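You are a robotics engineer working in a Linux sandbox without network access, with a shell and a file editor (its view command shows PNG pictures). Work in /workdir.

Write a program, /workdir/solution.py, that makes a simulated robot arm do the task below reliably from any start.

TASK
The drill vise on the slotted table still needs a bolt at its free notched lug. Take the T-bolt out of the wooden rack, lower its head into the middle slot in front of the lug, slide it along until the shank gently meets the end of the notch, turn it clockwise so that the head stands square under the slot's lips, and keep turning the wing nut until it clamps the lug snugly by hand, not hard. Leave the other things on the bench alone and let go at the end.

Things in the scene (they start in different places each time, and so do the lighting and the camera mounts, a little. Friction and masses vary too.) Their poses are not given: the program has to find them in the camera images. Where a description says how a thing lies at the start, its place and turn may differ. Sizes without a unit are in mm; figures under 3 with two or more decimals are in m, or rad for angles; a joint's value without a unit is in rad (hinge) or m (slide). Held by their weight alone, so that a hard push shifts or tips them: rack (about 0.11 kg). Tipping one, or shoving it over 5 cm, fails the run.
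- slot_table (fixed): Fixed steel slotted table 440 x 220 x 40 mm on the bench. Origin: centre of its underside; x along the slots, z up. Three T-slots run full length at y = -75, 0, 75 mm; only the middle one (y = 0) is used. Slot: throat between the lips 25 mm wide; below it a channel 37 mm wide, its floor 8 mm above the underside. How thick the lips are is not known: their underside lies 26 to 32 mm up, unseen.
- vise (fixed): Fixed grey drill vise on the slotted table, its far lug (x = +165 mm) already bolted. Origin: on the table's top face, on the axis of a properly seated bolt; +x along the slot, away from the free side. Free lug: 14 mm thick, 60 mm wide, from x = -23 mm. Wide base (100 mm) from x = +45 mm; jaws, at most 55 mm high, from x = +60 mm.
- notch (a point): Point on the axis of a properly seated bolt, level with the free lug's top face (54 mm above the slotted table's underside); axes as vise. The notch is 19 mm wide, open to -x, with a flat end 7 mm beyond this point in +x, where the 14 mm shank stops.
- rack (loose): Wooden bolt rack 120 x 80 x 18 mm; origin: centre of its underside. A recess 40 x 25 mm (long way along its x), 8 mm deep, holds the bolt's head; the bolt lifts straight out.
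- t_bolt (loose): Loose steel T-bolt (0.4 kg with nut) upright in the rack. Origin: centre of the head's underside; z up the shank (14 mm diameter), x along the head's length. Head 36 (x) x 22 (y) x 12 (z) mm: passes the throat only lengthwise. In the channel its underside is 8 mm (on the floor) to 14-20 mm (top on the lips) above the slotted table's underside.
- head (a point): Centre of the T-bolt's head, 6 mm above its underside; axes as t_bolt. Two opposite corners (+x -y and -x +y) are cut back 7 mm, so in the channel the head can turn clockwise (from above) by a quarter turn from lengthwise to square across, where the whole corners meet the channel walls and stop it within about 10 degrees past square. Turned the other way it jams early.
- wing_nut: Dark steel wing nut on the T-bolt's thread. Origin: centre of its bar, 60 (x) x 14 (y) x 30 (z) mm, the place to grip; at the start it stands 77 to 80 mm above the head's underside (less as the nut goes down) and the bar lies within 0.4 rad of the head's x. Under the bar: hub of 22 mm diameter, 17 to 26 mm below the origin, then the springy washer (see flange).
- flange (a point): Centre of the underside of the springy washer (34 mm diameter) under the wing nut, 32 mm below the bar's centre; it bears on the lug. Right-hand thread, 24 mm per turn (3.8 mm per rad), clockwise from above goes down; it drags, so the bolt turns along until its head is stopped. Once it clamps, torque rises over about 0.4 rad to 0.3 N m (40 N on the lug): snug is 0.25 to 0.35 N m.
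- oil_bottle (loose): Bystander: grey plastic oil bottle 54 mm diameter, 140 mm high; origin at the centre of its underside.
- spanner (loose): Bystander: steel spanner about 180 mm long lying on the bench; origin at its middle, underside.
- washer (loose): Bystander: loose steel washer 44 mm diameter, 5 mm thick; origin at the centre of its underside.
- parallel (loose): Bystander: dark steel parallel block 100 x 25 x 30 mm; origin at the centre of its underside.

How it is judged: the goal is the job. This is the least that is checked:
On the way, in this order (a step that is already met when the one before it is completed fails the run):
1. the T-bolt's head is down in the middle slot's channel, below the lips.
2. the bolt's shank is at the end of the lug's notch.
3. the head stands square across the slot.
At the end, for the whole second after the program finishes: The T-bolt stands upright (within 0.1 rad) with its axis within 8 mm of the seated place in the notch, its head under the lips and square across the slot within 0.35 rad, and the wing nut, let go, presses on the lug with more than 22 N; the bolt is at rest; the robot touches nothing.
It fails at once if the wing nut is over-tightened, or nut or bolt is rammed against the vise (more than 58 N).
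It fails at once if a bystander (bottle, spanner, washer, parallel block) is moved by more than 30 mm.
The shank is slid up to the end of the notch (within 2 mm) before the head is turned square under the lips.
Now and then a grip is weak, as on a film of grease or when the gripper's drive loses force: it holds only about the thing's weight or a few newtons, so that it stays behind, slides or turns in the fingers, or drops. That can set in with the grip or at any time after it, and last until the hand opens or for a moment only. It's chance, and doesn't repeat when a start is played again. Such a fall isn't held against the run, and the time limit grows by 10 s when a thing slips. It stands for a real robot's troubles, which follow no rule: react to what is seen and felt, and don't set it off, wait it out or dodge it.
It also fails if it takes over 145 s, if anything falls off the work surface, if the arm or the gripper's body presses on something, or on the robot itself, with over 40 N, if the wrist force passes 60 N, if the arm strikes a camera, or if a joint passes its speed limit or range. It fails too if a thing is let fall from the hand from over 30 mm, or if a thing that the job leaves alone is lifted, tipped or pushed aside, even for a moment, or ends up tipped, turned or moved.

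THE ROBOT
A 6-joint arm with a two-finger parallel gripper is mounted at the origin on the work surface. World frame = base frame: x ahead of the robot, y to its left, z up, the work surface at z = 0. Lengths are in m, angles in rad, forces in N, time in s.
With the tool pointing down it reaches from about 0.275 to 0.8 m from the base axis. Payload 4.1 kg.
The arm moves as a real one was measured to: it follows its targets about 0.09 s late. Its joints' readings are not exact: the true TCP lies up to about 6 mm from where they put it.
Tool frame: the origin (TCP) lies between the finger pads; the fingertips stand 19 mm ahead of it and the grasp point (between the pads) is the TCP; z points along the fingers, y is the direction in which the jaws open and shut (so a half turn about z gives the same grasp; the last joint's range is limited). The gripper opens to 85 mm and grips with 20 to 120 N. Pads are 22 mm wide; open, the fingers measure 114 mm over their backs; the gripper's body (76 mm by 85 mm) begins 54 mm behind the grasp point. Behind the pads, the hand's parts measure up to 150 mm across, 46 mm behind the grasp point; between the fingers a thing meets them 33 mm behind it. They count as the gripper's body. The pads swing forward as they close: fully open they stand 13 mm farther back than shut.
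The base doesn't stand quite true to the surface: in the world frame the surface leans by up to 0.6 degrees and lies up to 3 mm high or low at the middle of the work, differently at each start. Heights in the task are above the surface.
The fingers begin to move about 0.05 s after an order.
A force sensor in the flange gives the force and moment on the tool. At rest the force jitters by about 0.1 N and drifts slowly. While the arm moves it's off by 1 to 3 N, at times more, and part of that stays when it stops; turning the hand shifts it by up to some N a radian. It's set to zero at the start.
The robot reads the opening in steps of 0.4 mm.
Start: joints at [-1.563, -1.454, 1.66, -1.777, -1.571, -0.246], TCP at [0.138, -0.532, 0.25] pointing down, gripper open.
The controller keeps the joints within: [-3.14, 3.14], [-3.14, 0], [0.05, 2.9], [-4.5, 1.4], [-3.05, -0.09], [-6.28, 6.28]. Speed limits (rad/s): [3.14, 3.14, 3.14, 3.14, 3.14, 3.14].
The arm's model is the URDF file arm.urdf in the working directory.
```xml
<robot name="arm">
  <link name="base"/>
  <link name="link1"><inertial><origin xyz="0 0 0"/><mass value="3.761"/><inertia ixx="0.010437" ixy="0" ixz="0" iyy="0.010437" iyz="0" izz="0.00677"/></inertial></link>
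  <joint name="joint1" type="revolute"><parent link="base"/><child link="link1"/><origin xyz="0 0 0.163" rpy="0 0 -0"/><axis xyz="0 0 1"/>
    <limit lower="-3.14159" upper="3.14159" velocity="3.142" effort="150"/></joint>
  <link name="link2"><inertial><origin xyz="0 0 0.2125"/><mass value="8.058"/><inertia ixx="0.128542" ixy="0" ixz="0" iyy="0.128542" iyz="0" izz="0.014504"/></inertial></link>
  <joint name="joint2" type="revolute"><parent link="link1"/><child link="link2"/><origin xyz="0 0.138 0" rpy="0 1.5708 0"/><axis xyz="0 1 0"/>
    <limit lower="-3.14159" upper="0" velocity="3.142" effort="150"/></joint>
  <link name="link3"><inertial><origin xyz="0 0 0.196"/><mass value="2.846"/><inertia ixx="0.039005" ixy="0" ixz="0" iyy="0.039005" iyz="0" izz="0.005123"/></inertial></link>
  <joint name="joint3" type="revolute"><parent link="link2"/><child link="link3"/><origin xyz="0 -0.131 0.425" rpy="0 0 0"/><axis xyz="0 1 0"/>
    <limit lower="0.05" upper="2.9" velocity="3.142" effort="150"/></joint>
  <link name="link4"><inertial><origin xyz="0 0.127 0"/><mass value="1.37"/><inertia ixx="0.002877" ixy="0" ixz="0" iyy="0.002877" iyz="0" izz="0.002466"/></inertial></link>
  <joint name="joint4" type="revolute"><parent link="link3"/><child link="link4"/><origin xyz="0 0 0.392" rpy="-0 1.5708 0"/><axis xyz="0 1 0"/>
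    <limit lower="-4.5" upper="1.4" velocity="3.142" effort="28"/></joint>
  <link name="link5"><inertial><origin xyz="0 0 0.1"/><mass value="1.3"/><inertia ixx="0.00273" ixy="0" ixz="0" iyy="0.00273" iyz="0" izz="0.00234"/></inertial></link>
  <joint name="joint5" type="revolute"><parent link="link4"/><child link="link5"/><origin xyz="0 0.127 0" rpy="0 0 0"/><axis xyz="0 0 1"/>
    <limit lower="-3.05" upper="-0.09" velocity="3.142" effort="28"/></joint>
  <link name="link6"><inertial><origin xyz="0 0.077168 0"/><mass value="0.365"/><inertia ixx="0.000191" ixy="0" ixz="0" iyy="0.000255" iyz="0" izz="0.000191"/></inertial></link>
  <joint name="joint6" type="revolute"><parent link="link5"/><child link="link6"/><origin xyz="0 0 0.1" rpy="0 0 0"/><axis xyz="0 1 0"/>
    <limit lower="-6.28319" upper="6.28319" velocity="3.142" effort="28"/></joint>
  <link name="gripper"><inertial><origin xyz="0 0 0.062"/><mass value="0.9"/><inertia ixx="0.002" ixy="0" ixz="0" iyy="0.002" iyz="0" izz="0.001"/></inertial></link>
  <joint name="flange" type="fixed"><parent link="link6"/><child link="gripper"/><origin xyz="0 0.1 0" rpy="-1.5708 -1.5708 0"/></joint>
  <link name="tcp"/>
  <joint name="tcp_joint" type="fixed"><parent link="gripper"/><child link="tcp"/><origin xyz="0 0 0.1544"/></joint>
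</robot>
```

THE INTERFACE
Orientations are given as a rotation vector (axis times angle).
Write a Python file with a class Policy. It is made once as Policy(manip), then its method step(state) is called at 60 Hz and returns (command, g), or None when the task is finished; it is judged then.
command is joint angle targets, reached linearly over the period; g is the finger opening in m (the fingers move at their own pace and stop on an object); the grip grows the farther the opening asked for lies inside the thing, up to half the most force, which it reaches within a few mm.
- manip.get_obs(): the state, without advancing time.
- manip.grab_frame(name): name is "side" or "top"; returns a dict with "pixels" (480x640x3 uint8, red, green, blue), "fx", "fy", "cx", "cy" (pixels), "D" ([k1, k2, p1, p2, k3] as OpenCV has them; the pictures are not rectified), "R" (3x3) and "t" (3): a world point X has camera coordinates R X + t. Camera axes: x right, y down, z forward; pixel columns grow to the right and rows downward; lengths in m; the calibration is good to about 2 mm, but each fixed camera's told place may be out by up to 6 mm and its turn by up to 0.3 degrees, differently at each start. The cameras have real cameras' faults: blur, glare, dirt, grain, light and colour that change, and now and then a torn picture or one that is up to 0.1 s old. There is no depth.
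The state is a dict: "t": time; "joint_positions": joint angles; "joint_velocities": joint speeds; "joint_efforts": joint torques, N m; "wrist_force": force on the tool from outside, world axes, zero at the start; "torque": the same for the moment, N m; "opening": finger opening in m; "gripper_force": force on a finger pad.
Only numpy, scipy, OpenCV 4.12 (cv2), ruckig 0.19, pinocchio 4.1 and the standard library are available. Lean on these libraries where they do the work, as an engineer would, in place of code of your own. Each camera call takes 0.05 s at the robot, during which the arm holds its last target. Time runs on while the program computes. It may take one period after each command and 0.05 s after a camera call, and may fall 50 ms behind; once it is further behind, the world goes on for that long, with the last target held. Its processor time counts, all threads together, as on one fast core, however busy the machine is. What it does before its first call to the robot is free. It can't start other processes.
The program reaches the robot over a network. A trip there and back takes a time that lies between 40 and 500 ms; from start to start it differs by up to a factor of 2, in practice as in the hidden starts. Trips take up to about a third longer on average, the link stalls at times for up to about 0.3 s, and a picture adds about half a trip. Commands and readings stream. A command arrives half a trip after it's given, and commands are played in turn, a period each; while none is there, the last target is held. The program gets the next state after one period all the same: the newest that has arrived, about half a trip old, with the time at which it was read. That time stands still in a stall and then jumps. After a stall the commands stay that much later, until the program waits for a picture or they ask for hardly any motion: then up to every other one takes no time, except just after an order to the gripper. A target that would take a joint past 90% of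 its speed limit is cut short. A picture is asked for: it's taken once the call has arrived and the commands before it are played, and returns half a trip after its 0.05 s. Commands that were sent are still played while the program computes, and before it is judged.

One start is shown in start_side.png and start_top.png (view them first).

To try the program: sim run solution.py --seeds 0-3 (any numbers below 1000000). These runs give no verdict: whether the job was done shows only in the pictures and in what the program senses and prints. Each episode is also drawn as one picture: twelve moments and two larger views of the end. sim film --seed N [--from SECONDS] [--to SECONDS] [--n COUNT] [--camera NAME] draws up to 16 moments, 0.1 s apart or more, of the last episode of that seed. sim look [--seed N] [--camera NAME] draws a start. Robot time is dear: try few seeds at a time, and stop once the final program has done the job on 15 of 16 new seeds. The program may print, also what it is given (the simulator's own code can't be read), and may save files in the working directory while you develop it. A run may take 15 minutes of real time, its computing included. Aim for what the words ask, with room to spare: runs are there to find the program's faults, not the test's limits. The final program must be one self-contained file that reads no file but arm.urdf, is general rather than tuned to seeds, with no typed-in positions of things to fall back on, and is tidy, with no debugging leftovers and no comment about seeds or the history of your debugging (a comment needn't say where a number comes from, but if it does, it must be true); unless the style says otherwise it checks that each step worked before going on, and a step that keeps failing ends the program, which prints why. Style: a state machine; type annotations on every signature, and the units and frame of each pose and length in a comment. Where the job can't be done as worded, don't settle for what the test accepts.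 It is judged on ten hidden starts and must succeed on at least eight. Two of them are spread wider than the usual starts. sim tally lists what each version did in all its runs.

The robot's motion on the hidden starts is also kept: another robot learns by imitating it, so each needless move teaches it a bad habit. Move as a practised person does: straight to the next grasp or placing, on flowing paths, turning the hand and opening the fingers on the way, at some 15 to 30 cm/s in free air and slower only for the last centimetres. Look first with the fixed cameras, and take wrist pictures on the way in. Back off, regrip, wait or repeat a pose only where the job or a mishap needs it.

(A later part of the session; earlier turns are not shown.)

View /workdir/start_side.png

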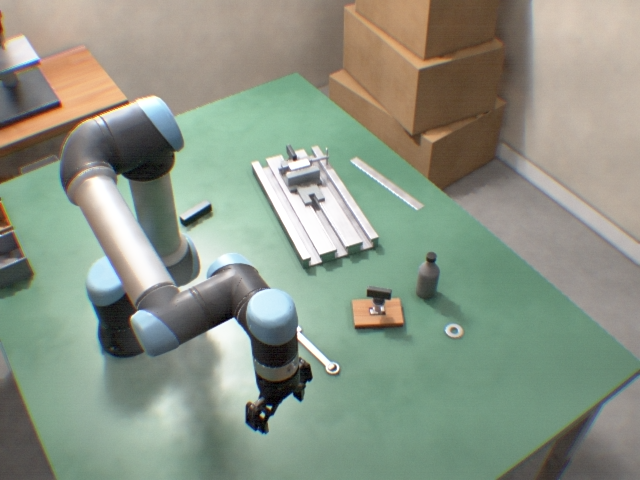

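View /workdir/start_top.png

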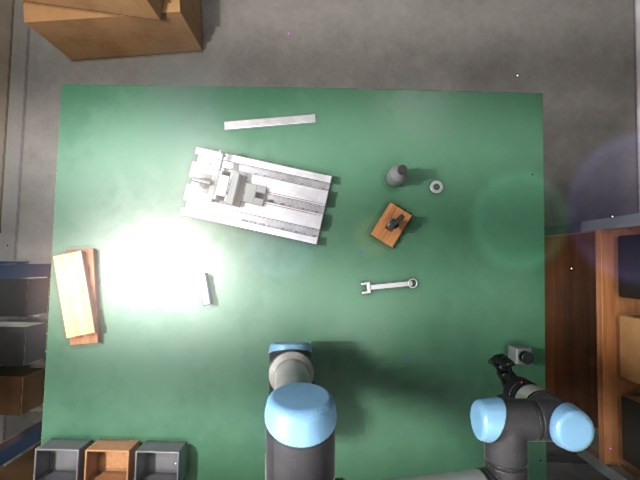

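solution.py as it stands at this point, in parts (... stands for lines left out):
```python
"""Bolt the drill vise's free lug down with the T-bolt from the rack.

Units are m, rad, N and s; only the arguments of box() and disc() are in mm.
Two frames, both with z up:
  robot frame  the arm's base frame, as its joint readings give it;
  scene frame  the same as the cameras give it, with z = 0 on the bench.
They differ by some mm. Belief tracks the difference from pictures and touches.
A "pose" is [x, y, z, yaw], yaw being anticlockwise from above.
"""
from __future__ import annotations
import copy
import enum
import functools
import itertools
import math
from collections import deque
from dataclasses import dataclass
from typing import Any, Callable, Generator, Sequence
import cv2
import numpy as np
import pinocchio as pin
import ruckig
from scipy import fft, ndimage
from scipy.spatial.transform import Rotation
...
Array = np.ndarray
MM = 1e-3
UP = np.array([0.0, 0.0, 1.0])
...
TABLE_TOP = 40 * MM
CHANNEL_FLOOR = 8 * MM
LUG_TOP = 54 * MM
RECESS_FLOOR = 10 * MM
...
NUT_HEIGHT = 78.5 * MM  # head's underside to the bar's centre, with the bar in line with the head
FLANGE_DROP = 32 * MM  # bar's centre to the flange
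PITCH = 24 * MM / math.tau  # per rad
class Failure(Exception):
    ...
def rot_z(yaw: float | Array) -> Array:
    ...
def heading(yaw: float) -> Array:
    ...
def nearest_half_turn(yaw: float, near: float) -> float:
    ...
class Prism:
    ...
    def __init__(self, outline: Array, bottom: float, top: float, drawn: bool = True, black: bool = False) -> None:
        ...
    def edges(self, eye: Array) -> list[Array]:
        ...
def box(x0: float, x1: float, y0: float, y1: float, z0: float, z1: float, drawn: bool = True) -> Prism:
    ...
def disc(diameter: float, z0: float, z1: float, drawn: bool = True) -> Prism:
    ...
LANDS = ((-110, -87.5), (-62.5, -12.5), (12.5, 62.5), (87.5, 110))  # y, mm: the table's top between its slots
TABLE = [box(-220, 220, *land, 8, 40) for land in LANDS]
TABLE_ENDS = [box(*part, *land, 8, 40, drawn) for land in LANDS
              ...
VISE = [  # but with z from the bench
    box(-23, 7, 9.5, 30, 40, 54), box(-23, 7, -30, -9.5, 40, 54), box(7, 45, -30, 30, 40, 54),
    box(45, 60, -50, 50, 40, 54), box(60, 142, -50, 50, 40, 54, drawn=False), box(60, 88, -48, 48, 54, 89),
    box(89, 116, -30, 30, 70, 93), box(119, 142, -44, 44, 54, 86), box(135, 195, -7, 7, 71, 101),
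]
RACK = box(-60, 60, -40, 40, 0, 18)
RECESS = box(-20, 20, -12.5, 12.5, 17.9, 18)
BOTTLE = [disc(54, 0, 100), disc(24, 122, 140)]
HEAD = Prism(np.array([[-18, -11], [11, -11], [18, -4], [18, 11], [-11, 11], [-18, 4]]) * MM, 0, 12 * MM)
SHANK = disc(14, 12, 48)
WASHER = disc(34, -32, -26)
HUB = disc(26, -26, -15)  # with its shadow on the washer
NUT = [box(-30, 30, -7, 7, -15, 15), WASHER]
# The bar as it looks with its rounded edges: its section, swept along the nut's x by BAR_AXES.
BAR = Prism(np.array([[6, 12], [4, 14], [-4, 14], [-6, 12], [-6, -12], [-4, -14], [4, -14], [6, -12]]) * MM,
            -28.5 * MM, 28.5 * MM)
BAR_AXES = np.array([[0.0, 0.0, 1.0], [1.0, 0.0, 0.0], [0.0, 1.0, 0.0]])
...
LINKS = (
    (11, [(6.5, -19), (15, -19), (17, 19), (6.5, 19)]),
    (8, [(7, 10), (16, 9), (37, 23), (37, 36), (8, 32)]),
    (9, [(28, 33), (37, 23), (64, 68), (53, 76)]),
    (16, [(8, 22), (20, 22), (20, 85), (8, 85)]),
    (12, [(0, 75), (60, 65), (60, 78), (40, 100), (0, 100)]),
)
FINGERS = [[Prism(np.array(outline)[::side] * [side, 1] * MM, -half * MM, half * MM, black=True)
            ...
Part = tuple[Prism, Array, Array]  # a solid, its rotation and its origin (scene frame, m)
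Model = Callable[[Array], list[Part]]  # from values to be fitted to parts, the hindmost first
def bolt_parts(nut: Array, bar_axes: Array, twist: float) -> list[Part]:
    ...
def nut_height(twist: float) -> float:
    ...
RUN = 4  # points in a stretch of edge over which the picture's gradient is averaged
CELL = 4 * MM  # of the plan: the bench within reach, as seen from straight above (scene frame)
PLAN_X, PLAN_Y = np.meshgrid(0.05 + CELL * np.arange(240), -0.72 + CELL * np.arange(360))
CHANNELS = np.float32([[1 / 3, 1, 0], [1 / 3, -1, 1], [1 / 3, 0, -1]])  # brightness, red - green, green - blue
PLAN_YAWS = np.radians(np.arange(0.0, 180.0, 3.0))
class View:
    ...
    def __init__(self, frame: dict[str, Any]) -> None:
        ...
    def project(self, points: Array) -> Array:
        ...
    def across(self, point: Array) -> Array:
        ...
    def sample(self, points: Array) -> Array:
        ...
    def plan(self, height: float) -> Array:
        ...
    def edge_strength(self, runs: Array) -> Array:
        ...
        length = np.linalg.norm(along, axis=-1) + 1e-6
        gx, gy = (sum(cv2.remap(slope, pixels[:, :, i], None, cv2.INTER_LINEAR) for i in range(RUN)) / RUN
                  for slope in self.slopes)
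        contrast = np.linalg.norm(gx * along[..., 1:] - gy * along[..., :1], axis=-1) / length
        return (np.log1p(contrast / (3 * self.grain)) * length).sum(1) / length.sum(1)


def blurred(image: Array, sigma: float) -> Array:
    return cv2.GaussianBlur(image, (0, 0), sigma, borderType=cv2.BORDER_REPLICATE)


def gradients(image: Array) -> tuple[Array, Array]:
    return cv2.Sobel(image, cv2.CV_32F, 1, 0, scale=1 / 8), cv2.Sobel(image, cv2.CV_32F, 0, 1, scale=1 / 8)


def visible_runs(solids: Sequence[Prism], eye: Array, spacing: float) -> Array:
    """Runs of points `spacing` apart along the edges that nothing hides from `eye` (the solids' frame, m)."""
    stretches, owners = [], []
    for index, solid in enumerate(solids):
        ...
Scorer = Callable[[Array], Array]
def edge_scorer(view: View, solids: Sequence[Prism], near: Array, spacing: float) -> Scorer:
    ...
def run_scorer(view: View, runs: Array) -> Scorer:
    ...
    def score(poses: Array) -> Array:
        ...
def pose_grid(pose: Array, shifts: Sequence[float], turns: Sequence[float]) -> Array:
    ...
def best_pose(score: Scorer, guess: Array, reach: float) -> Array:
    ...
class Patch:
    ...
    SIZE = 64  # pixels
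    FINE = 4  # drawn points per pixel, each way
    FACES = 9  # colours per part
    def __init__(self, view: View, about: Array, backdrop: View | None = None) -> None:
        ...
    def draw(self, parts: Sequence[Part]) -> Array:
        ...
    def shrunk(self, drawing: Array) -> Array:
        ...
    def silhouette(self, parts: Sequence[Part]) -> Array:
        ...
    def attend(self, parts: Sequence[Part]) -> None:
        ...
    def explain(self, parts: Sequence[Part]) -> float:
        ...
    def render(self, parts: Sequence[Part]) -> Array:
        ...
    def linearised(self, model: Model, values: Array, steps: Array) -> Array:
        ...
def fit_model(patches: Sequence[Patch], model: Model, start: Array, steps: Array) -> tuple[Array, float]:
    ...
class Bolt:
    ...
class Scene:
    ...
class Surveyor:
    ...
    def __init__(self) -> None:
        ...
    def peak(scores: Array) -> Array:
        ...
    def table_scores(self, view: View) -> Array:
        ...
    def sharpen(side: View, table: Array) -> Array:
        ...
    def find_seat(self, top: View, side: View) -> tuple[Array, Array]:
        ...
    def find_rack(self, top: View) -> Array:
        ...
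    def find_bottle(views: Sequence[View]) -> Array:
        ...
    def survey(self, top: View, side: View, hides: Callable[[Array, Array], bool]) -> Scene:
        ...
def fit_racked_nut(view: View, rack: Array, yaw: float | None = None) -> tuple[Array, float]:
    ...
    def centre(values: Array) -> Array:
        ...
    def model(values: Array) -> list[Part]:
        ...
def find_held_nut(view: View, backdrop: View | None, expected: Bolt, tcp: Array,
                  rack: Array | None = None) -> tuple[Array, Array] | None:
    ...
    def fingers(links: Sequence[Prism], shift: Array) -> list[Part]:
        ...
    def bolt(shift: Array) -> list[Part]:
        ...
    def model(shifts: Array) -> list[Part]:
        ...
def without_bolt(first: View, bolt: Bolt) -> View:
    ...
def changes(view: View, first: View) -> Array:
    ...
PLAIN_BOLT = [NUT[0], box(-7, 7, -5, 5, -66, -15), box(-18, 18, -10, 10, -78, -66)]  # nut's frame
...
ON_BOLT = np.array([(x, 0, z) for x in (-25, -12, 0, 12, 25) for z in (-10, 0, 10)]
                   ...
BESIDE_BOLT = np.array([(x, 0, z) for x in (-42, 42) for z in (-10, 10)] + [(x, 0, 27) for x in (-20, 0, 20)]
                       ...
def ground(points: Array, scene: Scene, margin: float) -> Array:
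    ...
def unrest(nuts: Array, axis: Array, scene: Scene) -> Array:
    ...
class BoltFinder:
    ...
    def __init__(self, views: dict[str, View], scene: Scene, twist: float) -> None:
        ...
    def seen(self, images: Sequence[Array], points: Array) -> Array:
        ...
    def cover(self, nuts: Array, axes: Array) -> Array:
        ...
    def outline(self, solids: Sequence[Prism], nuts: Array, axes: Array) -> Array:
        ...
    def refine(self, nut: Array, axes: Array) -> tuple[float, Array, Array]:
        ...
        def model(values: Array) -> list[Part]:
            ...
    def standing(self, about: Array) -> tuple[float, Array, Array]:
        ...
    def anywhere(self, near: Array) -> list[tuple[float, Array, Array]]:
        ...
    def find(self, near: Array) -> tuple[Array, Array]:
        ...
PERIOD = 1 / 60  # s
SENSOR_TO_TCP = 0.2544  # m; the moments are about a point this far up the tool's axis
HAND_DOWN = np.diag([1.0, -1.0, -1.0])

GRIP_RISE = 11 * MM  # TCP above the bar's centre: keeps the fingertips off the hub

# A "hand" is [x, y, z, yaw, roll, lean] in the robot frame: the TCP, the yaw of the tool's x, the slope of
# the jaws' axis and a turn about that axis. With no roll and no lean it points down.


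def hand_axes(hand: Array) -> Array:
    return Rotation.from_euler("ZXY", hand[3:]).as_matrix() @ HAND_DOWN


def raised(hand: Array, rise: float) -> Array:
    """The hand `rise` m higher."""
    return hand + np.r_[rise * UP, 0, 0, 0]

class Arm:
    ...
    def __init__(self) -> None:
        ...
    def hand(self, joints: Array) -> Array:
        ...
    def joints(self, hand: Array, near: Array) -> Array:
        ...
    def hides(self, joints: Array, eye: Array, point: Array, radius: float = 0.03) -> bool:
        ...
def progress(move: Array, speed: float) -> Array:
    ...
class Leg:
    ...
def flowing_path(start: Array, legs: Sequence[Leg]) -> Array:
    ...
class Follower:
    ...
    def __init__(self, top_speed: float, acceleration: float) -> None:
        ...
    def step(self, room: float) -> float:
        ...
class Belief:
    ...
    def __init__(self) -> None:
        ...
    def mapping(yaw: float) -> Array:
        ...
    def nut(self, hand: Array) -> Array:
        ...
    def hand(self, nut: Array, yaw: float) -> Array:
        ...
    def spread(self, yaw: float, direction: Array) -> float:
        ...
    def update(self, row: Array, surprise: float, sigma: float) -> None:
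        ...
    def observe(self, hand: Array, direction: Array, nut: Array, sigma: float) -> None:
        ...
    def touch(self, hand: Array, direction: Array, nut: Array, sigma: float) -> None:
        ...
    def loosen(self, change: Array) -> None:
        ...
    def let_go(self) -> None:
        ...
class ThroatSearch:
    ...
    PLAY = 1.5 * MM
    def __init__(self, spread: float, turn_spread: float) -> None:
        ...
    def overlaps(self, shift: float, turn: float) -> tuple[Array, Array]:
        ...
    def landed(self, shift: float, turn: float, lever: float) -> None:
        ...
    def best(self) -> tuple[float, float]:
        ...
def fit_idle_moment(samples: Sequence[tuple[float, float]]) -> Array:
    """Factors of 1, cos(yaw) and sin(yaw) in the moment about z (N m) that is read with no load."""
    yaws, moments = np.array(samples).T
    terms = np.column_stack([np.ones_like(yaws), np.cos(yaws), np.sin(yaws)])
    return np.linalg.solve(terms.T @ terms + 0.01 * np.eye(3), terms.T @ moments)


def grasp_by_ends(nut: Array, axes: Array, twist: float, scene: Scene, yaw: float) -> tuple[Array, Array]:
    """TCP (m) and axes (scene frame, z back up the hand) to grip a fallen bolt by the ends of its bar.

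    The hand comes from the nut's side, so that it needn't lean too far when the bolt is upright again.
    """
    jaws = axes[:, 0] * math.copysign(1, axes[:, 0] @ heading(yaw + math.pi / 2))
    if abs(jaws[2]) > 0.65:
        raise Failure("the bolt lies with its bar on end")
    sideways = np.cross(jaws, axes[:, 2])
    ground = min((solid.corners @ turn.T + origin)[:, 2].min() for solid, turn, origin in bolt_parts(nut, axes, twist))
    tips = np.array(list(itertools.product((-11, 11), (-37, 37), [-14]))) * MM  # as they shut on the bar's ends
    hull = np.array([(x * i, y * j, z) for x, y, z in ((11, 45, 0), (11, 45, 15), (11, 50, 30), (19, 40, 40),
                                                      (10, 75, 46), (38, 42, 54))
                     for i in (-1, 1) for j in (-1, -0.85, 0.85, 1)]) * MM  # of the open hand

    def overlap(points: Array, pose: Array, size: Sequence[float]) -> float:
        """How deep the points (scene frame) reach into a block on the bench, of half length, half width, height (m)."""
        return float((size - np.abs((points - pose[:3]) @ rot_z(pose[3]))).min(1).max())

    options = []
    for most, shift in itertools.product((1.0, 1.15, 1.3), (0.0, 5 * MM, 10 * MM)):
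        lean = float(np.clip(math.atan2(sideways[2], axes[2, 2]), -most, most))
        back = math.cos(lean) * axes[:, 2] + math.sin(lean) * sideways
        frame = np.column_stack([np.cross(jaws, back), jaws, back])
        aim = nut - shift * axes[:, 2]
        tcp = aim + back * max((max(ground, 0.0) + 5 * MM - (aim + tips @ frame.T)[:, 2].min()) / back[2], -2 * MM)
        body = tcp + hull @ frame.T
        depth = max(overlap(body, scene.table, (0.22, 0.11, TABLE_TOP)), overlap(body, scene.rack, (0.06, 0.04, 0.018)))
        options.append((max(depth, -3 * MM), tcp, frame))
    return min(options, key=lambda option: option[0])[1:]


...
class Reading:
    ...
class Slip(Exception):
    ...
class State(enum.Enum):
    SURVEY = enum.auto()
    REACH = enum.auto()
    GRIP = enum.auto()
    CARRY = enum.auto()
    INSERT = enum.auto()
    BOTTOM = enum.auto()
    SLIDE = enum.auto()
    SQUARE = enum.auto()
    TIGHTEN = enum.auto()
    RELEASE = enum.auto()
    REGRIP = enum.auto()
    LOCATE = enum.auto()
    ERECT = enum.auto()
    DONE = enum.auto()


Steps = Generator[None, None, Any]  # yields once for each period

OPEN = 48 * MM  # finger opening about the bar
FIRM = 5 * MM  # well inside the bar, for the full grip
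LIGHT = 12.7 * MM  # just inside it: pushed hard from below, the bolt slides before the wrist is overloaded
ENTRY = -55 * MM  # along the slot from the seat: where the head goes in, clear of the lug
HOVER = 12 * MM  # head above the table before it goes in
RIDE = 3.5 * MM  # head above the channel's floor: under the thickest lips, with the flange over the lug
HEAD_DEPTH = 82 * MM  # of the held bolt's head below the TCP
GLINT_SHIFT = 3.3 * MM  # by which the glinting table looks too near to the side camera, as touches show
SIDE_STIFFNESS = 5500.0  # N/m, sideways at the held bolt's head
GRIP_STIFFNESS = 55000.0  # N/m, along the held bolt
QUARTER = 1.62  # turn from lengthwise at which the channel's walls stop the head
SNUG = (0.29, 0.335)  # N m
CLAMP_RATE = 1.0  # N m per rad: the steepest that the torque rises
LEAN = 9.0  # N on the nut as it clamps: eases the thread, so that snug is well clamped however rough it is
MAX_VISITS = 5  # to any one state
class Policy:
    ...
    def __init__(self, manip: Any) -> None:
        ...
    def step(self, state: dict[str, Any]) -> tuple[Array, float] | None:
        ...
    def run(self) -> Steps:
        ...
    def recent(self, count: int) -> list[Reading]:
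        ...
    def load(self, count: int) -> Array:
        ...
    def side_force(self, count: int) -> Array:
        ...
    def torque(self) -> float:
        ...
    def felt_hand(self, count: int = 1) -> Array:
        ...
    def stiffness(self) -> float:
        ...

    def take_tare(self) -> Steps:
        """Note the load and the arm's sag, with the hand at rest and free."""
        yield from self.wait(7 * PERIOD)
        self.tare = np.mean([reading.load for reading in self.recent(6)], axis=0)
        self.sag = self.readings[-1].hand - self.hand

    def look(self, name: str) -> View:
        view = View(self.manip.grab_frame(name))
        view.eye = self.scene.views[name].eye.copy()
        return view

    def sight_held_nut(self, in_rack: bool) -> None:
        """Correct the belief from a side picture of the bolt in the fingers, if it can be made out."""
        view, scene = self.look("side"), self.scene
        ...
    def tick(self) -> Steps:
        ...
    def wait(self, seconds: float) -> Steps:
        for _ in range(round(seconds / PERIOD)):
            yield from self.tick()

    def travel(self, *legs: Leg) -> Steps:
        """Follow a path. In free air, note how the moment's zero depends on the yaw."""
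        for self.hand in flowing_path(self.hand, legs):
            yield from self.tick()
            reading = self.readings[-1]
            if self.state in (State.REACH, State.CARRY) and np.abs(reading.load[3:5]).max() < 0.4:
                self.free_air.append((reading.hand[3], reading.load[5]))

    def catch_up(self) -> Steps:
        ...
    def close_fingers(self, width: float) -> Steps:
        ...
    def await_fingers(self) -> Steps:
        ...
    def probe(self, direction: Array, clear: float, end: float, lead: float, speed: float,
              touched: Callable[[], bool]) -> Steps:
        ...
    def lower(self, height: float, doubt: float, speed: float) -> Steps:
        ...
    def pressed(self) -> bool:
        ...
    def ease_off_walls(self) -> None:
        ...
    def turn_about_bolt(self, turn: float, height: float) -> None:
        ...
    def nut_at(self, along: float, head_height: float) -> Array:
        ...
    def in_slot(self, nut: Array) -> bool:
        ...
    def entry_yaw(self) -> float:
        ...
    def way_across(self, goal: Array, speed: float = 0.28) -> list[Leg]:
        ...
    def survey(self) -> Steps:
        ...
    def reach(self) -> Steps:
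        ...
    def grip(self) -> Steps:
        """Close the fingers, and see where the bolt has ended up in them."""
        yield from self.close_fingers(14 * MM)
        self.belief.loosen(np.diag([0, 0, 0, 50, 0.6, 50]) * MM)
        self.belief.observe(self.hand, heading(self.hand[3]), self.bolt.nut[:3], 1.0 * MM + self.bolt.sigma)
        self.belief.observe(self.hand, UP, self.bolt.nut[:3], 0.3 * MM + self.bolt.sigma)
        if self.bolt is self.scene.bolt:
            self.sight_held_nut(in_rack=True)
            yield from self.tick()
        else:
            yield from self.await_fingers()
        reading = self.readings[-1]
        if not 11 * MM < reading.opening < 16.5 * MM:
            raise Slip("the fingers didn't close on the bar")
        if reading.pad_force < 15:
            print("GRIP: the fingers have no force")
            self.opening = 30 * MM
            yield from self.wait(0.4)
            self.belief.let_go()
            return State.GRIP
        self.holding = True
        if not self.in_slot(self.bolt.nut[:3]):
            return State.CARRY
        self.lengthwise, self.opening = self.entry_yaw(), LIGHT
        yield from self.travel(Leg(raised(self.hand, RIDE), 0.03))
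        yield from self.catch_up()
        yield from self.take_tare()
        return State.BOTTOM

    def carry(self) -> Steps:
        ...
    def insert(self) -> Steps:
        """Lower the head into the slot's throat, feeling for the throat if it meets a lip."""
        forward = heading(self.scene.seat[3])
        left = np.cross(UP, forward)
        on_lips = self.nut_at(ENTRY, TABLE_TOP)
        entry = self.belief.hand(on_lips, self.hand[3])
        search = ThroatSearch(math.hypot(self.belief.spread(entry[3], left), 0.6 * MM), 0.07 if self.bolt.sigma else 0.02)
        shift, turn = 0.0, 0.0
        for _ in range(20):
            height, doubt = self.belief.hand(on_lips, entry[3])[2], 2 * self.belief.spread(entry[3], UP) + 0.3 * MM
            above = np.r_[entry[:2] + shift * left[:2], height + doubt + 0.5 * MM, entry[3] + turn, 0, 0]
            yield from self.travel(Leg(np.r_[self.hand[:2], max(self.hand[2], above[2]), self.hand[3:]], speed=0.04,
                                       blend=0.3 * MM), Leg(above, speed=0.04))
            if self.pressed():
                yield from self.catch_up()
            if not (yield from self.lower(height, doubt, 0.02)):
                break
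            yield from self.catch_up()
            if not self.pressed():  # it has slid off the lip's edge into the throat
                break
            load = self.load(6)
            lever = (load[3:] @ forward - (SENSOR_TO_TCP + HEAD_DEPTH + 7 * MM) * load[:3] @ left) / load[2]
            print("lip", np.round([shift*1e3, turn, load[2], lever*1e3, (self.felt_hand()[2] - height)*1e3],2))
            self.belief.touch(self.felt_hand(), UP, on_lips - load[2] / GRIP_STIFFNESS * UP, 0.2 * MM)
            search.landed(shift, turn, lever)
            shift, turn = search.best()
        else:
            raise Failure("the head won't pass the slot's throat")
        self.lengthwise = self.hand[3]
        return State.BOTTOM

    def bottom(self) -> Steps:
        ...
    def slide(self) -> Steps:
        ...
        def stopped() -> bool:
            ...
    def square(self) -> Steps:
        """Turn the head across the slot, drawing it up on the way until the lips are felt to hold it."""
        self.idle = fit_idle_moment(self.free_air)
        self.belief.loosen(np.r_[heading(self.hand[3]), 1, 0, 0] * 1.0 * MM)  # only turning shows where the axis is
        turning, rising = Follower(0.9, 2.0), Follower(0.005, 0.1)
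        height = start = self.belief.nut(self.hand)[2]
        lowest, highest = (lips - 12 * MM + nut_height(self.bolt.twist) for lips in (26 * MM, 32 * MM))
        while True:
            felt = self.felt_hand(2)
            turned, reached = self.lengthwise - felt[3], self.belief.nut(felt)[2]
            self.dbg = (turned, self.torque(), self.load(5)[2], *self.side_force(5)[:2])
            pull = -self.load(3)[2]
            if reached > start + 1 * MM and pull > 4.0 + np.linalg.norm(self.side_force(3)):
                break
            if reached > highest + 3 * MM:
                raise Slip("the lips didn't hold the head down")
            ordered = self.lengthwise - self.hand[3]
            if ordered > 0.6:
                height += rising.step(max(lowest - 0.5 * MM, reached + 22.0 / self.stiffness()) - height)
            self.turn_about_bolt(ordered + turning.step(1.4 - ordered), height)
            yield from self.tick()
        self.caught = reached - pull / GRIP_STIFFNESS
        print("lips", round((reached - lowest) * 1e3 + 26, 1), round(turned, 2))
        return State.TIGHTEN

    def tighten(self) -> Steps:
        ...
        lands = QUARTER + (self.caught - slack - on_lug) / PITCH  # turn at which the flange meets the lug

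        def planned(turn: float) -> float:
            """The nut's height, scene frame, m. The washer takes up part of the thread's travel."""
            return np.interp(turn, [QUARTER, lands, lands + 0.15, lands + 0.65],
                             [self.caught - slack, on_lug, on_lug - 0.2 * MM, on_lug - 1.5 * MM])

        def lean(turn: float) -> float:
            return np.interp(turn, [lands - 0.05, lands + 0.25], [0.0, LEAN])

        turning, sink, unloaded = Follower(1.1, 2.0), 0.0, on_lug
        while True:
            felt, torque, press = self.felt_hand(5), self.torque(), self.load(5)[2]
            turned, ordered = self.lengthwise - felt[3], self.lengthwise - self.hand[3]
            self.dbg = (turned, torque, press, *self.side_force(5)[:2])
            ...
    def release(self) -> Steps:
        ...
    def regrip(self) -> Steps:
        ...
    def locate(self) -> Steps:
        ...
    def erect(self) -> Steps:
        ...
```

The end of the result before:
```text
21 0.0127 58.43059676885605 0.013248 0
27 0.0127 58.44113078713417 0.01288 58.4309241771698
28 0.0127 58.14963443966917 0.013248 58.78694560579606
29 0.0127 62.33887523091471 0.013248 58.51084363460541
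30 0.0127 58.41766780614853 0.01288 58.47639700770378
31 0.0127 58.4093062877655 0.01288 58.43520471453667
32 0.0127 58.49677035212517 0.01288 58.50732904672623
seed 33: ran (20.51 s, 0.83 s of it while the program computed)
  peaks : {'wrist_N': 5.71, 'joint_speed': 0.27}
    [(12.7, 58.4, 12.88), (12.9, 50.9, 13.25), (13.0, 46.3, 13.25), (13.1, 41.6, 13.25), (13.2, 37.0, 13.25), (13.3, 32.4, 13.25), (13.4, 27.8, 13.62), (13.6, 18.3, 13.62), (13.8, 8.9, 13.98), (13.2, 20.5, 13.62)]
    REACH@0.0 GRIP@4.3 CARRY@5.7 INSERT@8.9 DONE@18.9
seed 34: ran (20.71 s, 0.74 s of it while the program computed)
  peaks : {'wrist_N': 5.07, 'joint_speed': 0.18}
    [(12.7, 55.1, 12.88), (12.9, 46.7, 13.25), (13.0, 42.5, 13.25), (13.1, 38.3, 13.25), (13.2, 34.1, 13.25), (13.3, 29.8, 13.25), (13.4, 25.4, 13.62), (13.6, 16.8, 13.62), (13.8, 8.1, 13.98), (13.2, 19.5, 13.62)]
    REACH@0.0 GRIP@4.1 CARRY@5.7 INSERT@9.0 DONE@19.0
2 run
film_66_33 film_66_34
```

```bash
cd /workdir && python - <<'E'
import re
s=open('dev/b_policy.py').read()
s=s.replace("LIGHT = 12.7 * MM","LIGHT = 13.1 * MM")
s=re.sub(r' *print\("(lip|floor z, left|end|lips|snug|found)".*\n','',s)
s=re.sub(r' *self\.dbg = .*\n','',s)
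s=s.replace('''            yield from self.tick()
        return State.RELEASE
''','''            yield from self.tick()
        print(f"The nut is snug at {torque:.2f} N m, {turned - lands:.2f} rad after meeting the lug")
        return State.RELEASE
''')
s=s.replace('''        search = ThroatSearch(math.hypot(self.belief.spread(entry[3], left), 0.6 * MM), 0.07 if self.bolt.sigma else 0.02)
''','''        spread = math.hypot(self.belief.spread(entry[3], left), 0.6 * MM)
        search = ThroatSearch(spread, 0.07 if self.bolt.sigma else 0.02)
''')
s=s.replace('''FIRM = 5 * MM  # well inside the bar, for the full grip
LIGHT''','''FIRM = 5 * MM  # well inside the bar, for a firm grip
LIGHT''')
open('dev/b_policy.py','w').write(s)
s=open('dev/a_vision.py').read()
s=re.sub(r' *(find_held_nut|BoltFinder)\.dbg ?=.*\n','',s)
s=s.replace('''def blurred(image: Array, sigma: float) -> Array:
''','''def blurred(image: Array, sigma: float) -> Array:
    """`sigma` is in pixels."""
''').replace('''def gradients(image: Array) -> tuple[Array, Array]:
''','''def gradients(image: Array) -> tuple[Array, Array]:
    """Change per pixel, rightward and downward."""
''')
open('dev/a_vision.py','w').write(s)
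s=open('dev/b_control.py').read()
s=s.replace('''    ground = min((solid.corners @ turn.T + origin)[:, 2].min() for solid, turn, origin in bolt_parts(nut, axes, twist))
''','''    bed = min((solid.corners @ turn.T + origin)[:, 2].min() for solid, turn, origin in bolt_parts(nut, axes, twist))
''').replace("max(ground, 0.0)","max(bed, 0.0)")
a=s.index("    def overlap(points"); b=s.index("    options = []")
s=s[:a]+s[b:]
s=s.replace('''        depth = max(overlap(body, scene.table, (0.22, 0.11, TABLE_TOP)), overlap(body, scene.rack, (0.06, 0.04, 0.018)))
        options.append((max(depth, -3 * MM), tcp, frame))
''','''        depth = max(overlap(body, scene.table, (220, 110, 40)), overlap(body, scene.rack, (60, 40, 18)))
        options.append((max(depth, -3 * MM), tcp, frame))
''')
s=s.replace('''def grasp_by_ends''','''def overlap(points: Array, pose: Array, size: tuple[float, float, float]) -> float:
    """How deep (m) points reach into a block at a pose (scene frame), of this half length, half width, height (mm)."""
    return float((np.array(size) * MM - np.abs((points - pose[:3]) @ rot_z(pose[3]))).min(1).max())


def grasp_by_ends''')
s=s.replace('''def hand_axes(hand: Array) -> Array:
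''','''def hand_axes(hand: Array) -> Array:
    """The tool's axes in the robot frame."""
''')
open('dev/b_control.py','w').write(s)
E
cat dev/a_vision.py dev/b_control.py dev/b_policy.py > solution.py; awk 'length>120{print FILENAME": "FNR": "length}' solution.py; python -m pyflakes solution.py 2>&1 | head; python - <<'E'
import ast,re
src=open('/workdir/solution.py').read(); t=ast.parse(src)
for n in ast.walk(t):
    if isinstance(n,ast.FunctionDef):
        if n.returns is None or any(a.annotation is None and a.arg!='self' for a in n.args.args): print('ann',n.name)
        if len(re.findall(r'\b'+n.name+r'\b',src))<2: print('unused',n.name)
        if not ast.get_docstring(n): print('nodoc',n.name)
for n in t.body:
    names=[x.id for g in getattr(n,'targets',[]) for x in ast.walk(g) if isinstance(x,ast.Name)]+[a.asname or a.name for a in getattr(n,'names',[])]
    for x in names:
        if len(re.findall(r'\b'+x+r'\b',src))<2: print('unused',x)
E
sed -n '/^def without_bolt/,/^# -.* the robot/p' solution.py; sed -n '/^class State/,/def recent/p' solution.py
```

```text
solution.py:1403:13: local variable 'turned' is assigned to but never used
nodoc __init__
nodoc __init__
nodoc score
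nodoc silhouette
nodoc __init__
nodoc centre
nodoc model
nodoc fingers
nodoc bolt
nodoc __init__
nodoc __init__
nodoc __init__
nodoc __init__
nodoc __init__
nodoc __init__
nodoc step
nodoc run
nodoc recent
nodoc look
nodoc wait
nodoc model
nodoc lean
unused annotations
unused BOTTLE
def without_bolt(first: View, bolt: Bolt) -> View:
    """The first picture with the bolt painted out."""
    mask = np.zeros(first.soft.shape[:2], np.uint8)
    for solid, axes, origin in bolt_parts(bolt.nut[:3], rot_z(bolt.nut[3]), bolt.twist):
        cv2.fillConvexPoly(mask, cv2.convexHull(first.project(solid.corners @ axes.T + origin).astype(np.int32)), 1)
    colours = np.uint8(np.clip(first.soft @ np.linalg.inv(CHANNELS), 0, 255))
    bare = copy.copy(first)
    bare.soft = cv2.inpaint(colours, cv2.dilate(mask, np.ones((7, 7))), 2, cv2.INPAINT_TELEA) @ CHANNELS
    return bare


def changes(view: View, first: View) -> Array:
    """How much each pixel differs from the first picture, 0 to 1, broad changes of light and colour aside."""
    now, then = (np.log(np.maximum(picture.soft @ np.linalg.inv(CHANNELS), 0) + 20) for picture in (view, first))
    broad = (cv2.medianBlur(np.uint8(np.clip((now - then) * 60 + 128, 0, 255)), 51) - 128.0) / 60
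    return np.tanh(np.linalg.norm(now - then - broad, axis=-1) / 0.4).astype(np.float32)


PLAIN_BOLT = [NUT[0], box(-7, 7, -5, 5, -66, -15), box(-18, 18, -10, 10, -78, -66)]  # nut's frame
# Points in the bolt's mid-plane (nut's frame, m): on the bolt, and just beside it.
ON_BOLT = np.array([(x, 0, z) for x in (-25, -12, 0, 12, 25) for z in (-10, 0, 10)]
                   + [(x, 0, z) for x in (-10, 0, 10) for z in (-22, -30, -72)] + [(0, 0, -42), (0, 0, -56)]) * MM
BESIDE_BOLT = np.array([(x, 0, z) for x in (-42, 42) for z in (-10, 10)] + [(x, 0, 27) for x in (-20, 0, 20)]
                       + [(x, 0, z) for x in (-28, 28) for z in (-35, -55)]) * MM


def ground(points: Array, scene: Scene, margin: float) -> Array:
    """Height (m) of the bench, rack or slotted table under points (scene frame), each grown by `margin` m."""
    x, y, _ = np.moveaxis(np.abs((points - scene.table[:3]) @ rot_z(scene.table[3])), -1, 0)
    in_slot = np.minimum(y, np.abs(y - 75 * MM)) < 12.5 * MM - margin
    table = ((x < 220 * MM + margin) & (y < 110 * MM + margin)) * np.where(in_slot, CHANNEL_FLOOR, TABLE_TOP)
    x, y, _ = np.moveaxis(np.abs((points - scene.rack[:3]) @ rot_z(scene.rack[3])), -1, 0)
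    return np.maximum(table, ((x < 60 * MM + margin) & (y < 40 * MM + margin)) * 18 * MM)


def unrest(nuts: Array, axis: Array, scene: Scene) -> Array:
    """By how much (m) a bolt along this axis, its nut at each place (scene frame), would sink in or float."""
    heads = nuts - (NUT_HEIGHT - 6 * MM) * axis
    sunk = np.maximum(*(ground(end, scene, -3 * MM) - end[:, 2] for end in (nuts, heads)))
    head_gap, nut_gap = (end[:, 2] - ground(end, scene, 25 * MM) - 22 * MM for end in (heads, nuts))
    propped = (axis[2] > 0.95) | (heads[:, 2] + 15 * MM < ground(heads, scene, 8 * MM))  # upright, or in a slot
    return np.maximum(np.maximum(sunk, np.where(propped, head_gap, np.maximum(nut_gap, head_gap - 25 * MM))), 0)


class BoltFinder:
    """Finds the bolt after a slip, by what is new in the pictures since the survey."""

    def __init__(self, views: dict[str, View], scene: Scene, twist: float) -> None:
        self.views, self.scene, self.twist = list(views.values()), scene, twist
        self.firsts = [without_bolt(scene.views[name], scene.bolt) for name in views]
        self.changes = [blurred(changes(view, first), 0.8) for view, first in zip(self.views, self.firsts)]

    def seen(self, images: Sequence[Array], points: Array) -> Array:
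        """For each camera, its image's values at a grid of points (scene frame, m)."""
        return np.array([cv2.remap(image, view.project(points), None, cv2.INTER_LINEAR)
                         for image, view in zip(images, self.views)])

    def cover(self, nuts: Array, axes: Array) -> Array:
        """How well a bolt with its nut at each place (scene frame, m) would account for what is new."""
        on, beside = (self.seen(self.changes, nuts[:, None] + at @ axes.T).mean(2) for at in (ON_BOLT, BESIDE_BOLT))
        return np.sqrt(np.maximum(on - 0.8 * beside, 0).prod(0)) - unrest(nuts, axes[:, 2], self.scene) / (60 * MM)

    def outline(self, solids: Sequence[Prism], nuts: Array, axes: Array) -> Array:
        """Likewise, how well the edges of these solids (nut's frame) would lie on the pictures' edges."""
        runs = [visible_runs(solids, (view.eye - nuts.mean(0)) @ axes, 3 * MM) @ axes.T for view in self.views]
        return np.mean([view.edge_strength(nuts[:, None, None] + run) for view, run in zip(self.views, runs)], 0)

    def refine(self, nut: Array, axes: Array) -> tuple[float, Array, Array]:
        """Fit the bolt from this guess: a score, high if it is grey and explains the pictures, and its place."""
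        head = nut - NUT_HEIGHT * axes[:, 2]
        hidden = 2 if axes[2, 2] > 0.85 and head[2] + 15 * MM < ground(head, self.scene, 13 * MM) else 0  # in a slot

        def model(values: Array) -> list[Part]:
            return bolt_parts(values[:3], Rotation.from_rotvec(values[3:]).as_matrix() @ axes, self.twist)[hidden:]

        values = np.r_[nut, 0, 0, 0]
        patches = [Patch(view, nut - 0.03 * axes[:, 2], first) for view, first in zip(self.views, self.firsts)]
        for scale in (1.5, 1.0):
            for patch in patches:
                patch.attend(model(values))
            values, _ = fit_model(patches, model, values, scale * np.array([MM, MM, MM, 0.04, 0.04, 0.04]))
        share = float(np.mean([1 - patch.explain(model(values)) / patch.explain([]) for patch in patches]))
        fitted = Rotation.from_rotvec(values[3:]).as_matrix() @ axes
        bar = (values[:3] + ON_BOLT[:15] @ fitted.T)[None]
        colour = min(np.median(np.linalg.norm(view.sample(bar)[..., 1:], axis=-1)) for view in self.views)
        return share - float(colour) / 150, values[:3], fitted

    def standing(self, about: Array) -> tuple[float, Array, Array]:
        """The best fit of a bolt that stands about upright with its nut near this place (scene frame, m)."""
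        span = np.arange(-15, 16, 3)
        nuts = about + np.array(list(itertools.product(span, span, (0, 5)))) * MM
        turns = rot_z(np.radians(np.arange(0, 180, 7.5)))
        scores = np.array([self.outline(NUT[:1], nuts, axes) for axes in turns])
        turn, place = np.unravel_index(np.argmax(scores), scores.shape)
        return self.refine(nuts[place], turns[turn])

    def anywhere(self, near: Array) -> list[tuple[float, Array, Array]]:
        """The best two fits of a bolt that has come to rest in any way about `near` (scene frame, m)."""
        # The bar is at one of the places where both cameras see something new and compact.
        blobs = [np.maximum(blurred(image, 3.0) - blurred(image, 12.0), 0) for image in self.changes]
        span = np.arange(-0.3, 0.3, 0.005)
        grid = np.stack(np.meshgrid(near[0] + span, near[1] + span, np.arange(0.004, 0.125, 0.007)), -1)
        grid = grid.reshape(len(span), -1, 3)
        strength = self.seen(blobs, grid).prod(0) * np.exp(-np.linalg.norm((grid - near)[..., :2], axis=-1) / 0.3)
        places = grid.reshape(-1, 3)[np.argsort(-strength.ravel())[:3000]]
        guesses = []
        for tilt, yaw in itertools.product(np.radians([0, 25, 50, 70, 88, 105]), np.radians(np.arange(0, 360, 15))):
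            axes = Rotation.from_euler("ZX", [yaw, tilt]).as_matrix()
            nuts = places[np.argsort(-self.cover(places, axes))[:200]]
            scores = self.cover(nuts, axes) + self.outline(PLAIN_BOLT, nuts, axes)
            guesses.append((scores.max(), nuts[np.argmax(scores)], axes))
        guesses.sort(key=lambda guess: -guess[0])
        rival = next(guess for guess in guesses if guess[2][:, 2] @ guesses[0][2][:, 2] < 0.75)
        return [self.refine(*guess[1:]) for guess in (guesses[0], rival)]

    def find(self, near: Array) -> tuple[Array, Array]:
        """The nut's position (m) and axes (scene frame) after a slip with it at about `near`."""
        scene = self.scene
        x, y, _ = (near - scene.table[:3]) @ rot_z(scene.table[3])
        likely = [scene.bolt.nut[:3]]
        if abs(x) < 0.22 and abs(y) < 15 * MM:
            likely.append(np.r_[near[:2], CHANNEL_FLOOR + nut_height(self.twist)])
        fits = [self.standing(place) for place in likely]
        if all(score < 0.75 for score, _, _ in fits):
            fits += self.anywhere(near)
        score, nut, axes = max(fits, key=lambda fit: fit[0])
        if score < 0.5:
            raise Failure("the bolt is nowhere to be seen")
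        return nut, axes


# ---------------------------------------------------------------- the robot
class State(enum.Enum):
    SURVEY = enum.auto()
    REACH = enum.auto()
    GRIP = enum.auto()
    CARRY = enum.auto()
    INSERT = enum.auto()
    BOTTOM = enum.auto()
    SLIDE = enum.auto()
    SQUARE = enum.auto()
    TIGHTEN = enum.auto()
    RELEASE = enum.auto()
    REGRIP = enum.auto()
    LOCATE = enum.auto()
    ERECT = enum.auto()
    DONE = enum.auto()


Steps = Generator[None, None, Any]  # yields once for each period

OPEN = 48 * MM  # finger opening about the bar
FIRM = 5 * MM  # well inside the bar, for a firm grip
LIGHT = 13.1 * MM  # just inside it: pushed hard from below, the bolt slides before the wrist is overloaded
ENTRY = -55 * MM  # along the slot from the seat: where the head goes in, clear of the lug
HOVER = 12 * MM  # head above the table before it goes in
RIDE = 3.5 * MM  # head above the channel's floor: under the thickest lips, with the flange over the lug
HEAD_DEPTH = 82 * MM  # of the held bolt's head below the TCP
GLINT_SHIFT = 3.3 * MM  # by which the glinting table looks too near to the side camera, as touches show
SIDE_STIFFNESS = 5500.0  # N/m, sideways at the held bolt's head
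GRIP_STIFFNESS = 55000.0  # N/m, along the held bolt
QUARTER = 1.62  # turn from lengthwise at which the channel's walls stop the head
SNUG = (0.29, 0.335)  # N m
CLAMP_RATE = 1.0  # N m per rad: the steepest that the torque rises
LEAN = 9.0  # N on the nut as it clamps: eases the thread, so that snug is well clamped however rough it is
MAX_VISITS = 5  # to any one state


class Policy:
    """State machine: each state's handler moves the hand a period at a time and returns the next state."""

    def __init__(self, manip: Any) -> None:
        self.manip = manip
        self.arm = Arm()
        self.surveyor = Surveyor()
        self.belief = Belief()
        self.state = State.SURVEY
        self.steps = self.run()
        self.readings: deque[Reading] = deque(maxlen=90)
        self.free_air: list[tuple[float, float]] = []  # yaw, and the moment about z read there with no load
        self.joints = np.zeros(0)  # last target
        self.hand = np.zeros(6)  # last target
        self.stride = np.zeros(6)  # last change of the target
        self.opening = 85 * MM  # last order, m
        self.holding = False
        self.tare = np.zeros(6)  # load with the bolt hanging free
        self.sag = np.zeros(6)  # read hand less its target, likewise
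        self.idle = np.zeros(3)  # moment about z with no load, N m: the factors of 1, cos(yaw) and sin(yaw)
        self.lengthwise = 0.0  # the hand's yaw with the head along the slot
        self.caught = 0.0  # the nut's height (scene frame, m) when the head came up against the lips
        self.tightest = 0.0  # the most torque on the clamping nut so far, N m
        self.scene: Scene
        self.bolt: Bolt  # where it last stood
        self.fallen: tuple[Array, Array]  # the nut's position (m) and axes when the bolt lies or leans, scene frame

    def step(self, state: dict[str, Any]) -> tuple[Array, float] | None:
        joints = np.array(state["joint_positions"])
        if not self.readings:
            self.joints, self.hand = joints, self.arm.hand(joints)
        self.readings.append(Reading(self.arm.hand(joints), np.r_[state["wrist_force"], state["torque"]],
                                     state["opening"], state["gripper_force"]))
        before = self.hand.copy()
        try:
            next(self.steps)
        except StopIteration:
            return None
        self.stride = self.hand - before
        self.joints = self.arm.joints(self.hand, self.joints)
        return self.joints, self.opening

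    def run(self) -> Steps:
        handlers: dict[State, Callable[[], Steps]] = {
            State.SURVEY: self.survey, State.REACH: self.reach, State.GRIP: self.grip, State.CARRY: self.carry,
            State.INSERT: self.insert, State.BOTTOM: self.bottom, State.SLIDE: self.slide, State.SQUARE: self.square,
            State.TIGHTEN: self.tighten, State.RELEASE: self.release,
            State.REGRIP: self.regrip, State.LOCATE: self.locate, State.ERECT: self.erect,
        }
        visits = dict.fromkeys(State, 0)
        while self.state is not State.DONE:
            visits[self.state] += 1
            try:
                if visits[self.state] > MAX_VISITS:
                    raise Failure("this step keeps failing")
                self.state = yield from handlers[self.state]()
            except Slip as slip:
                print(f"{self.state.name}: {slip}")
                self.holding = False
                self.state = State.REGRIP if self.state is State.TIGHTEN else State.LOCATE
            except Failure as failure:
                print(f"Giving up in {self.state.name}: {failure}")
                return

    # ------------------------------------------------------------ sensing

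    def recent(self, count: int) -> list[Reading]:
```

```bash
cd /workdir && python - <<'E'
s=open('dev/b_policy.py').read()
s="# ---------------------------------------------------------------- the policy\n\n\n"+s
s=s.replace('''            turned, reached = self.lengthwise - felt[3], self.belief.nut(felt)[2]
            pull = -self.load(3)[2]
''','''            reached, pull = self.belief.nut(felt)[2], -self.load(3)[2]
''')
s=s.replace('''            self.sight_held_nut(in_rack=True)
            yield from self.tick()
        else:
            yield from self.await_fingers()
''','''            self.sight_held_nut(in_rack=True)
        yield from self.await_fingers()
''')
s=s.replace("self.joints = np.zeros(0)  # last target","self.joints = np.zeros(0)  # last target, rad")
s=s.replace("self.hand = np.zeros(6)  # last target","self.hand = np.zeros(6)  # last target (robot frame, m and rad)")
s=s.replace("# load with the bolt hanging free","# load (robot frame, N and N m) with the bolt hanging free")
s=s.replace("# the hand's yaw with the head along the slot","# the hand's yaw (robot frame) with the head along the slot")
s=s.replace('''    def step(self, state: dict[str, Any]) -> tuple[Array, float] | None:
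''','''    def step(self, state: dict[str, Any]) -> tuple[Array, float] | None:
        """Joint targets (rad) and finger opening (m) for the next period, or None at the end."""
''')
s=s.replace('''    def run(self) -> Steps:
''','''    def run(self) -> Steps:
        """Go from state to state. A slip leads to a fresh grip, a failure ends the program."""
''')
s=s.replace('''    def look(self, name: str) -> View:
''','''    def look(self, name: str) -> View:
        """A new picture, its camera shifted as in the survey."""
''')
s=s.replace('''        def lean(turn: float) -> float:
''','''        def lean(turn: float) -> float:
            """Downward push on the nut, N."""
''')
s=s.replace("OPEN = 48 * MM  # finger","# Lengths, m; those along the slot and heights are in the scene frame.\nOPEN = 48 * MM  # finger")
s=s.replace("QUARTER = 1.62  # turn from","QUARTER = 1.62  # rad: turn from")
open('dev/b_policy.py','w').write(s)
s=open('dev/a_vision.py').read()
s=s.replace("BOTTLE = [disc(54, 0, 100), disc(24, 122, 140)]\n","")
s=s.replace("Units are m, rad, N and s; only the arguments of box() and disc() are in mm.","Units are m, rad, N and s, except for figures marked as mm and the arguments of box() and disc().")
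s=s.replace("PLAIN_BOLT = [NUT[0], box(-7, 7, -5, 5, -66, -15), box(-18, 18, -10, 10, -78, -66)]  # nut's frame","PLAIN_BOLT = [NUT[0], box(-7, 7, -5, 5, -66, -15), box(-18, 18, -10, 10, -78, -66)]  # bar, shank, head: nut's frame")
s=s.replace('''        """Fit the bolt from this guess: a score, high if it is grey and explains the pictures, and its place."""''','''        """Score, nut (m) and axes (scene frame) fitted from a guess. It scores by being grey and like the pictures."""''')
open('dev/a_vision.py','w').write(s)
E
cat dev/a_vision.py dev/b_control.py dev/b_policy.py > solution.py; awk 'length>120{print FNR": "length}' solution.py; python -m pyflakes solution.py; grep -n "print(\|dbg\|seed" solution.py; sed -n '/^class Slip/,/^class State/p' solution.py
time sim run solution.py --seeds 100-107
```

```text
1061:                print(f"{self.state.name}: {slip}")
1065:                print(f"Giving up in {self.state.name}: {failure}")
1123:            print("CARRY: the bolt may have slid down in the fingers")
1272:            print(f"SURVEY: {failure}")
1301:            print("GRIP: the fingers have no force")
1457:        print(f"The nut is snug at {torque:.2f} N m, {turned - lands:.2f} rad after meeting the lug")
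class Slip(Exception):
    """The grip on the bolt has given way."""


# ---------------------------------------------------------------- the policy


class State(enum.Enum):
seed 100: ran (30.05 s, 0.8 s of it while the program computed)
  peaks (forces smoothed over 0.04 s; joint_speed as a share of its limit): {'wrist_N': 17.09, 'joint_speed': 0.35}
  printed:
    The nut is snug at 0.31 N m, 0.53 rad after meeting the lug
seed 101: ran (37.32 s, 0.69 s of it while the program computed)
  peaks (forces smoothed over 0.04 s; joint_speed as a share of its limit): {'wrist_N': 22.4, 'joint_speed': 0.35}
  printed:
    The nut is snug at 0.30 N m, 0.44 rad after meeting the lug
seed 102: ran (35.61 s, 0.72 s of it while the program computed)
  peaks (forces smoothed over 0.04 s; joint_speed as a share of its limit): {'wrist_N': 19.62, 'joint_speed': 0.35}
  printed:
    The nut is snug at 0.32 N m, 0.25 rad after meeting the lug
seed 103: ran (27.6 s, 0.7 s of it while the program computed)
  peaks (forces smoothed over 0.04 s; joint_speed as a share of its limit): {'wrist_N': 20.42, 'joint_speed': 0.35}
  printed:
    The nut is snug at 0.32 N m, 0.47 rad after meeting the lug
seed 104: ran (32.72 s, 0.82 s of it while the program computed)
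  peaks (forces smoothed over 0.04 s; joint_speed as a share of its limit): {'wrist_N': 20.76, 'joint_speed': 0.35}
  printed:
    The nut is snug at 0.32 N m, 0.30 rad after meeting the lug
seed 105: ran (39.33 s, 0.69 s of it while the program computed)
  peaks (forces smoothed over 0.04 s; joint_speed as a share of its limit): {'wrist_N': 19.81, 'joint_speed': 0.35}
  printed:
    The nut is snug at 0.32 N m, 0.37 rad after meeting the lug
seed 106: ran (30.2 s, 0.72 s of it while the program computed)
  peaks (forces smoothed over 0.04 s; joint_speed as a share of its limit): {'wrist_N': 17.45, 'joint_speed': 0.35}
  printed:
    The nut is snug at 0.32 N m, 0.36 rad after meeting the lug
seed 107: ran (28.27 s, 0.72 s of it while the program computed)
  peaks (forces smoothed over 0.04 s; joint_speed as a share of its limit): {'wrist_N': 19.17, 'joint_speed': 0.43}
  printed:
    The nut is snug at 0.33 N m, 0.56 rad after meeting the lug
seed 100 drawn, picture: /workdir/pics/film_74_100.png
seed 101 drawn, picture: /workdir/pics/film_74_101.png
seed 102 drawn, picture: /workdir/pics/film_74_102.png
seed 103 drawn, picture: /workdir/pics/film_74_103.png
seed 104 drawn, picture: /workdir/pics/film_74_104.png
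seed 105 drawn, picture: /workdir/pics/film_74_105.png
seed 106 drawn, picture: /workdir/pics/film_74_106.png
seed 107 drawn, picture: /workdir/pics/film_74_107.png
8 run

real	1m43.929s
user	0m0.036s
sys	0m0.008s
```

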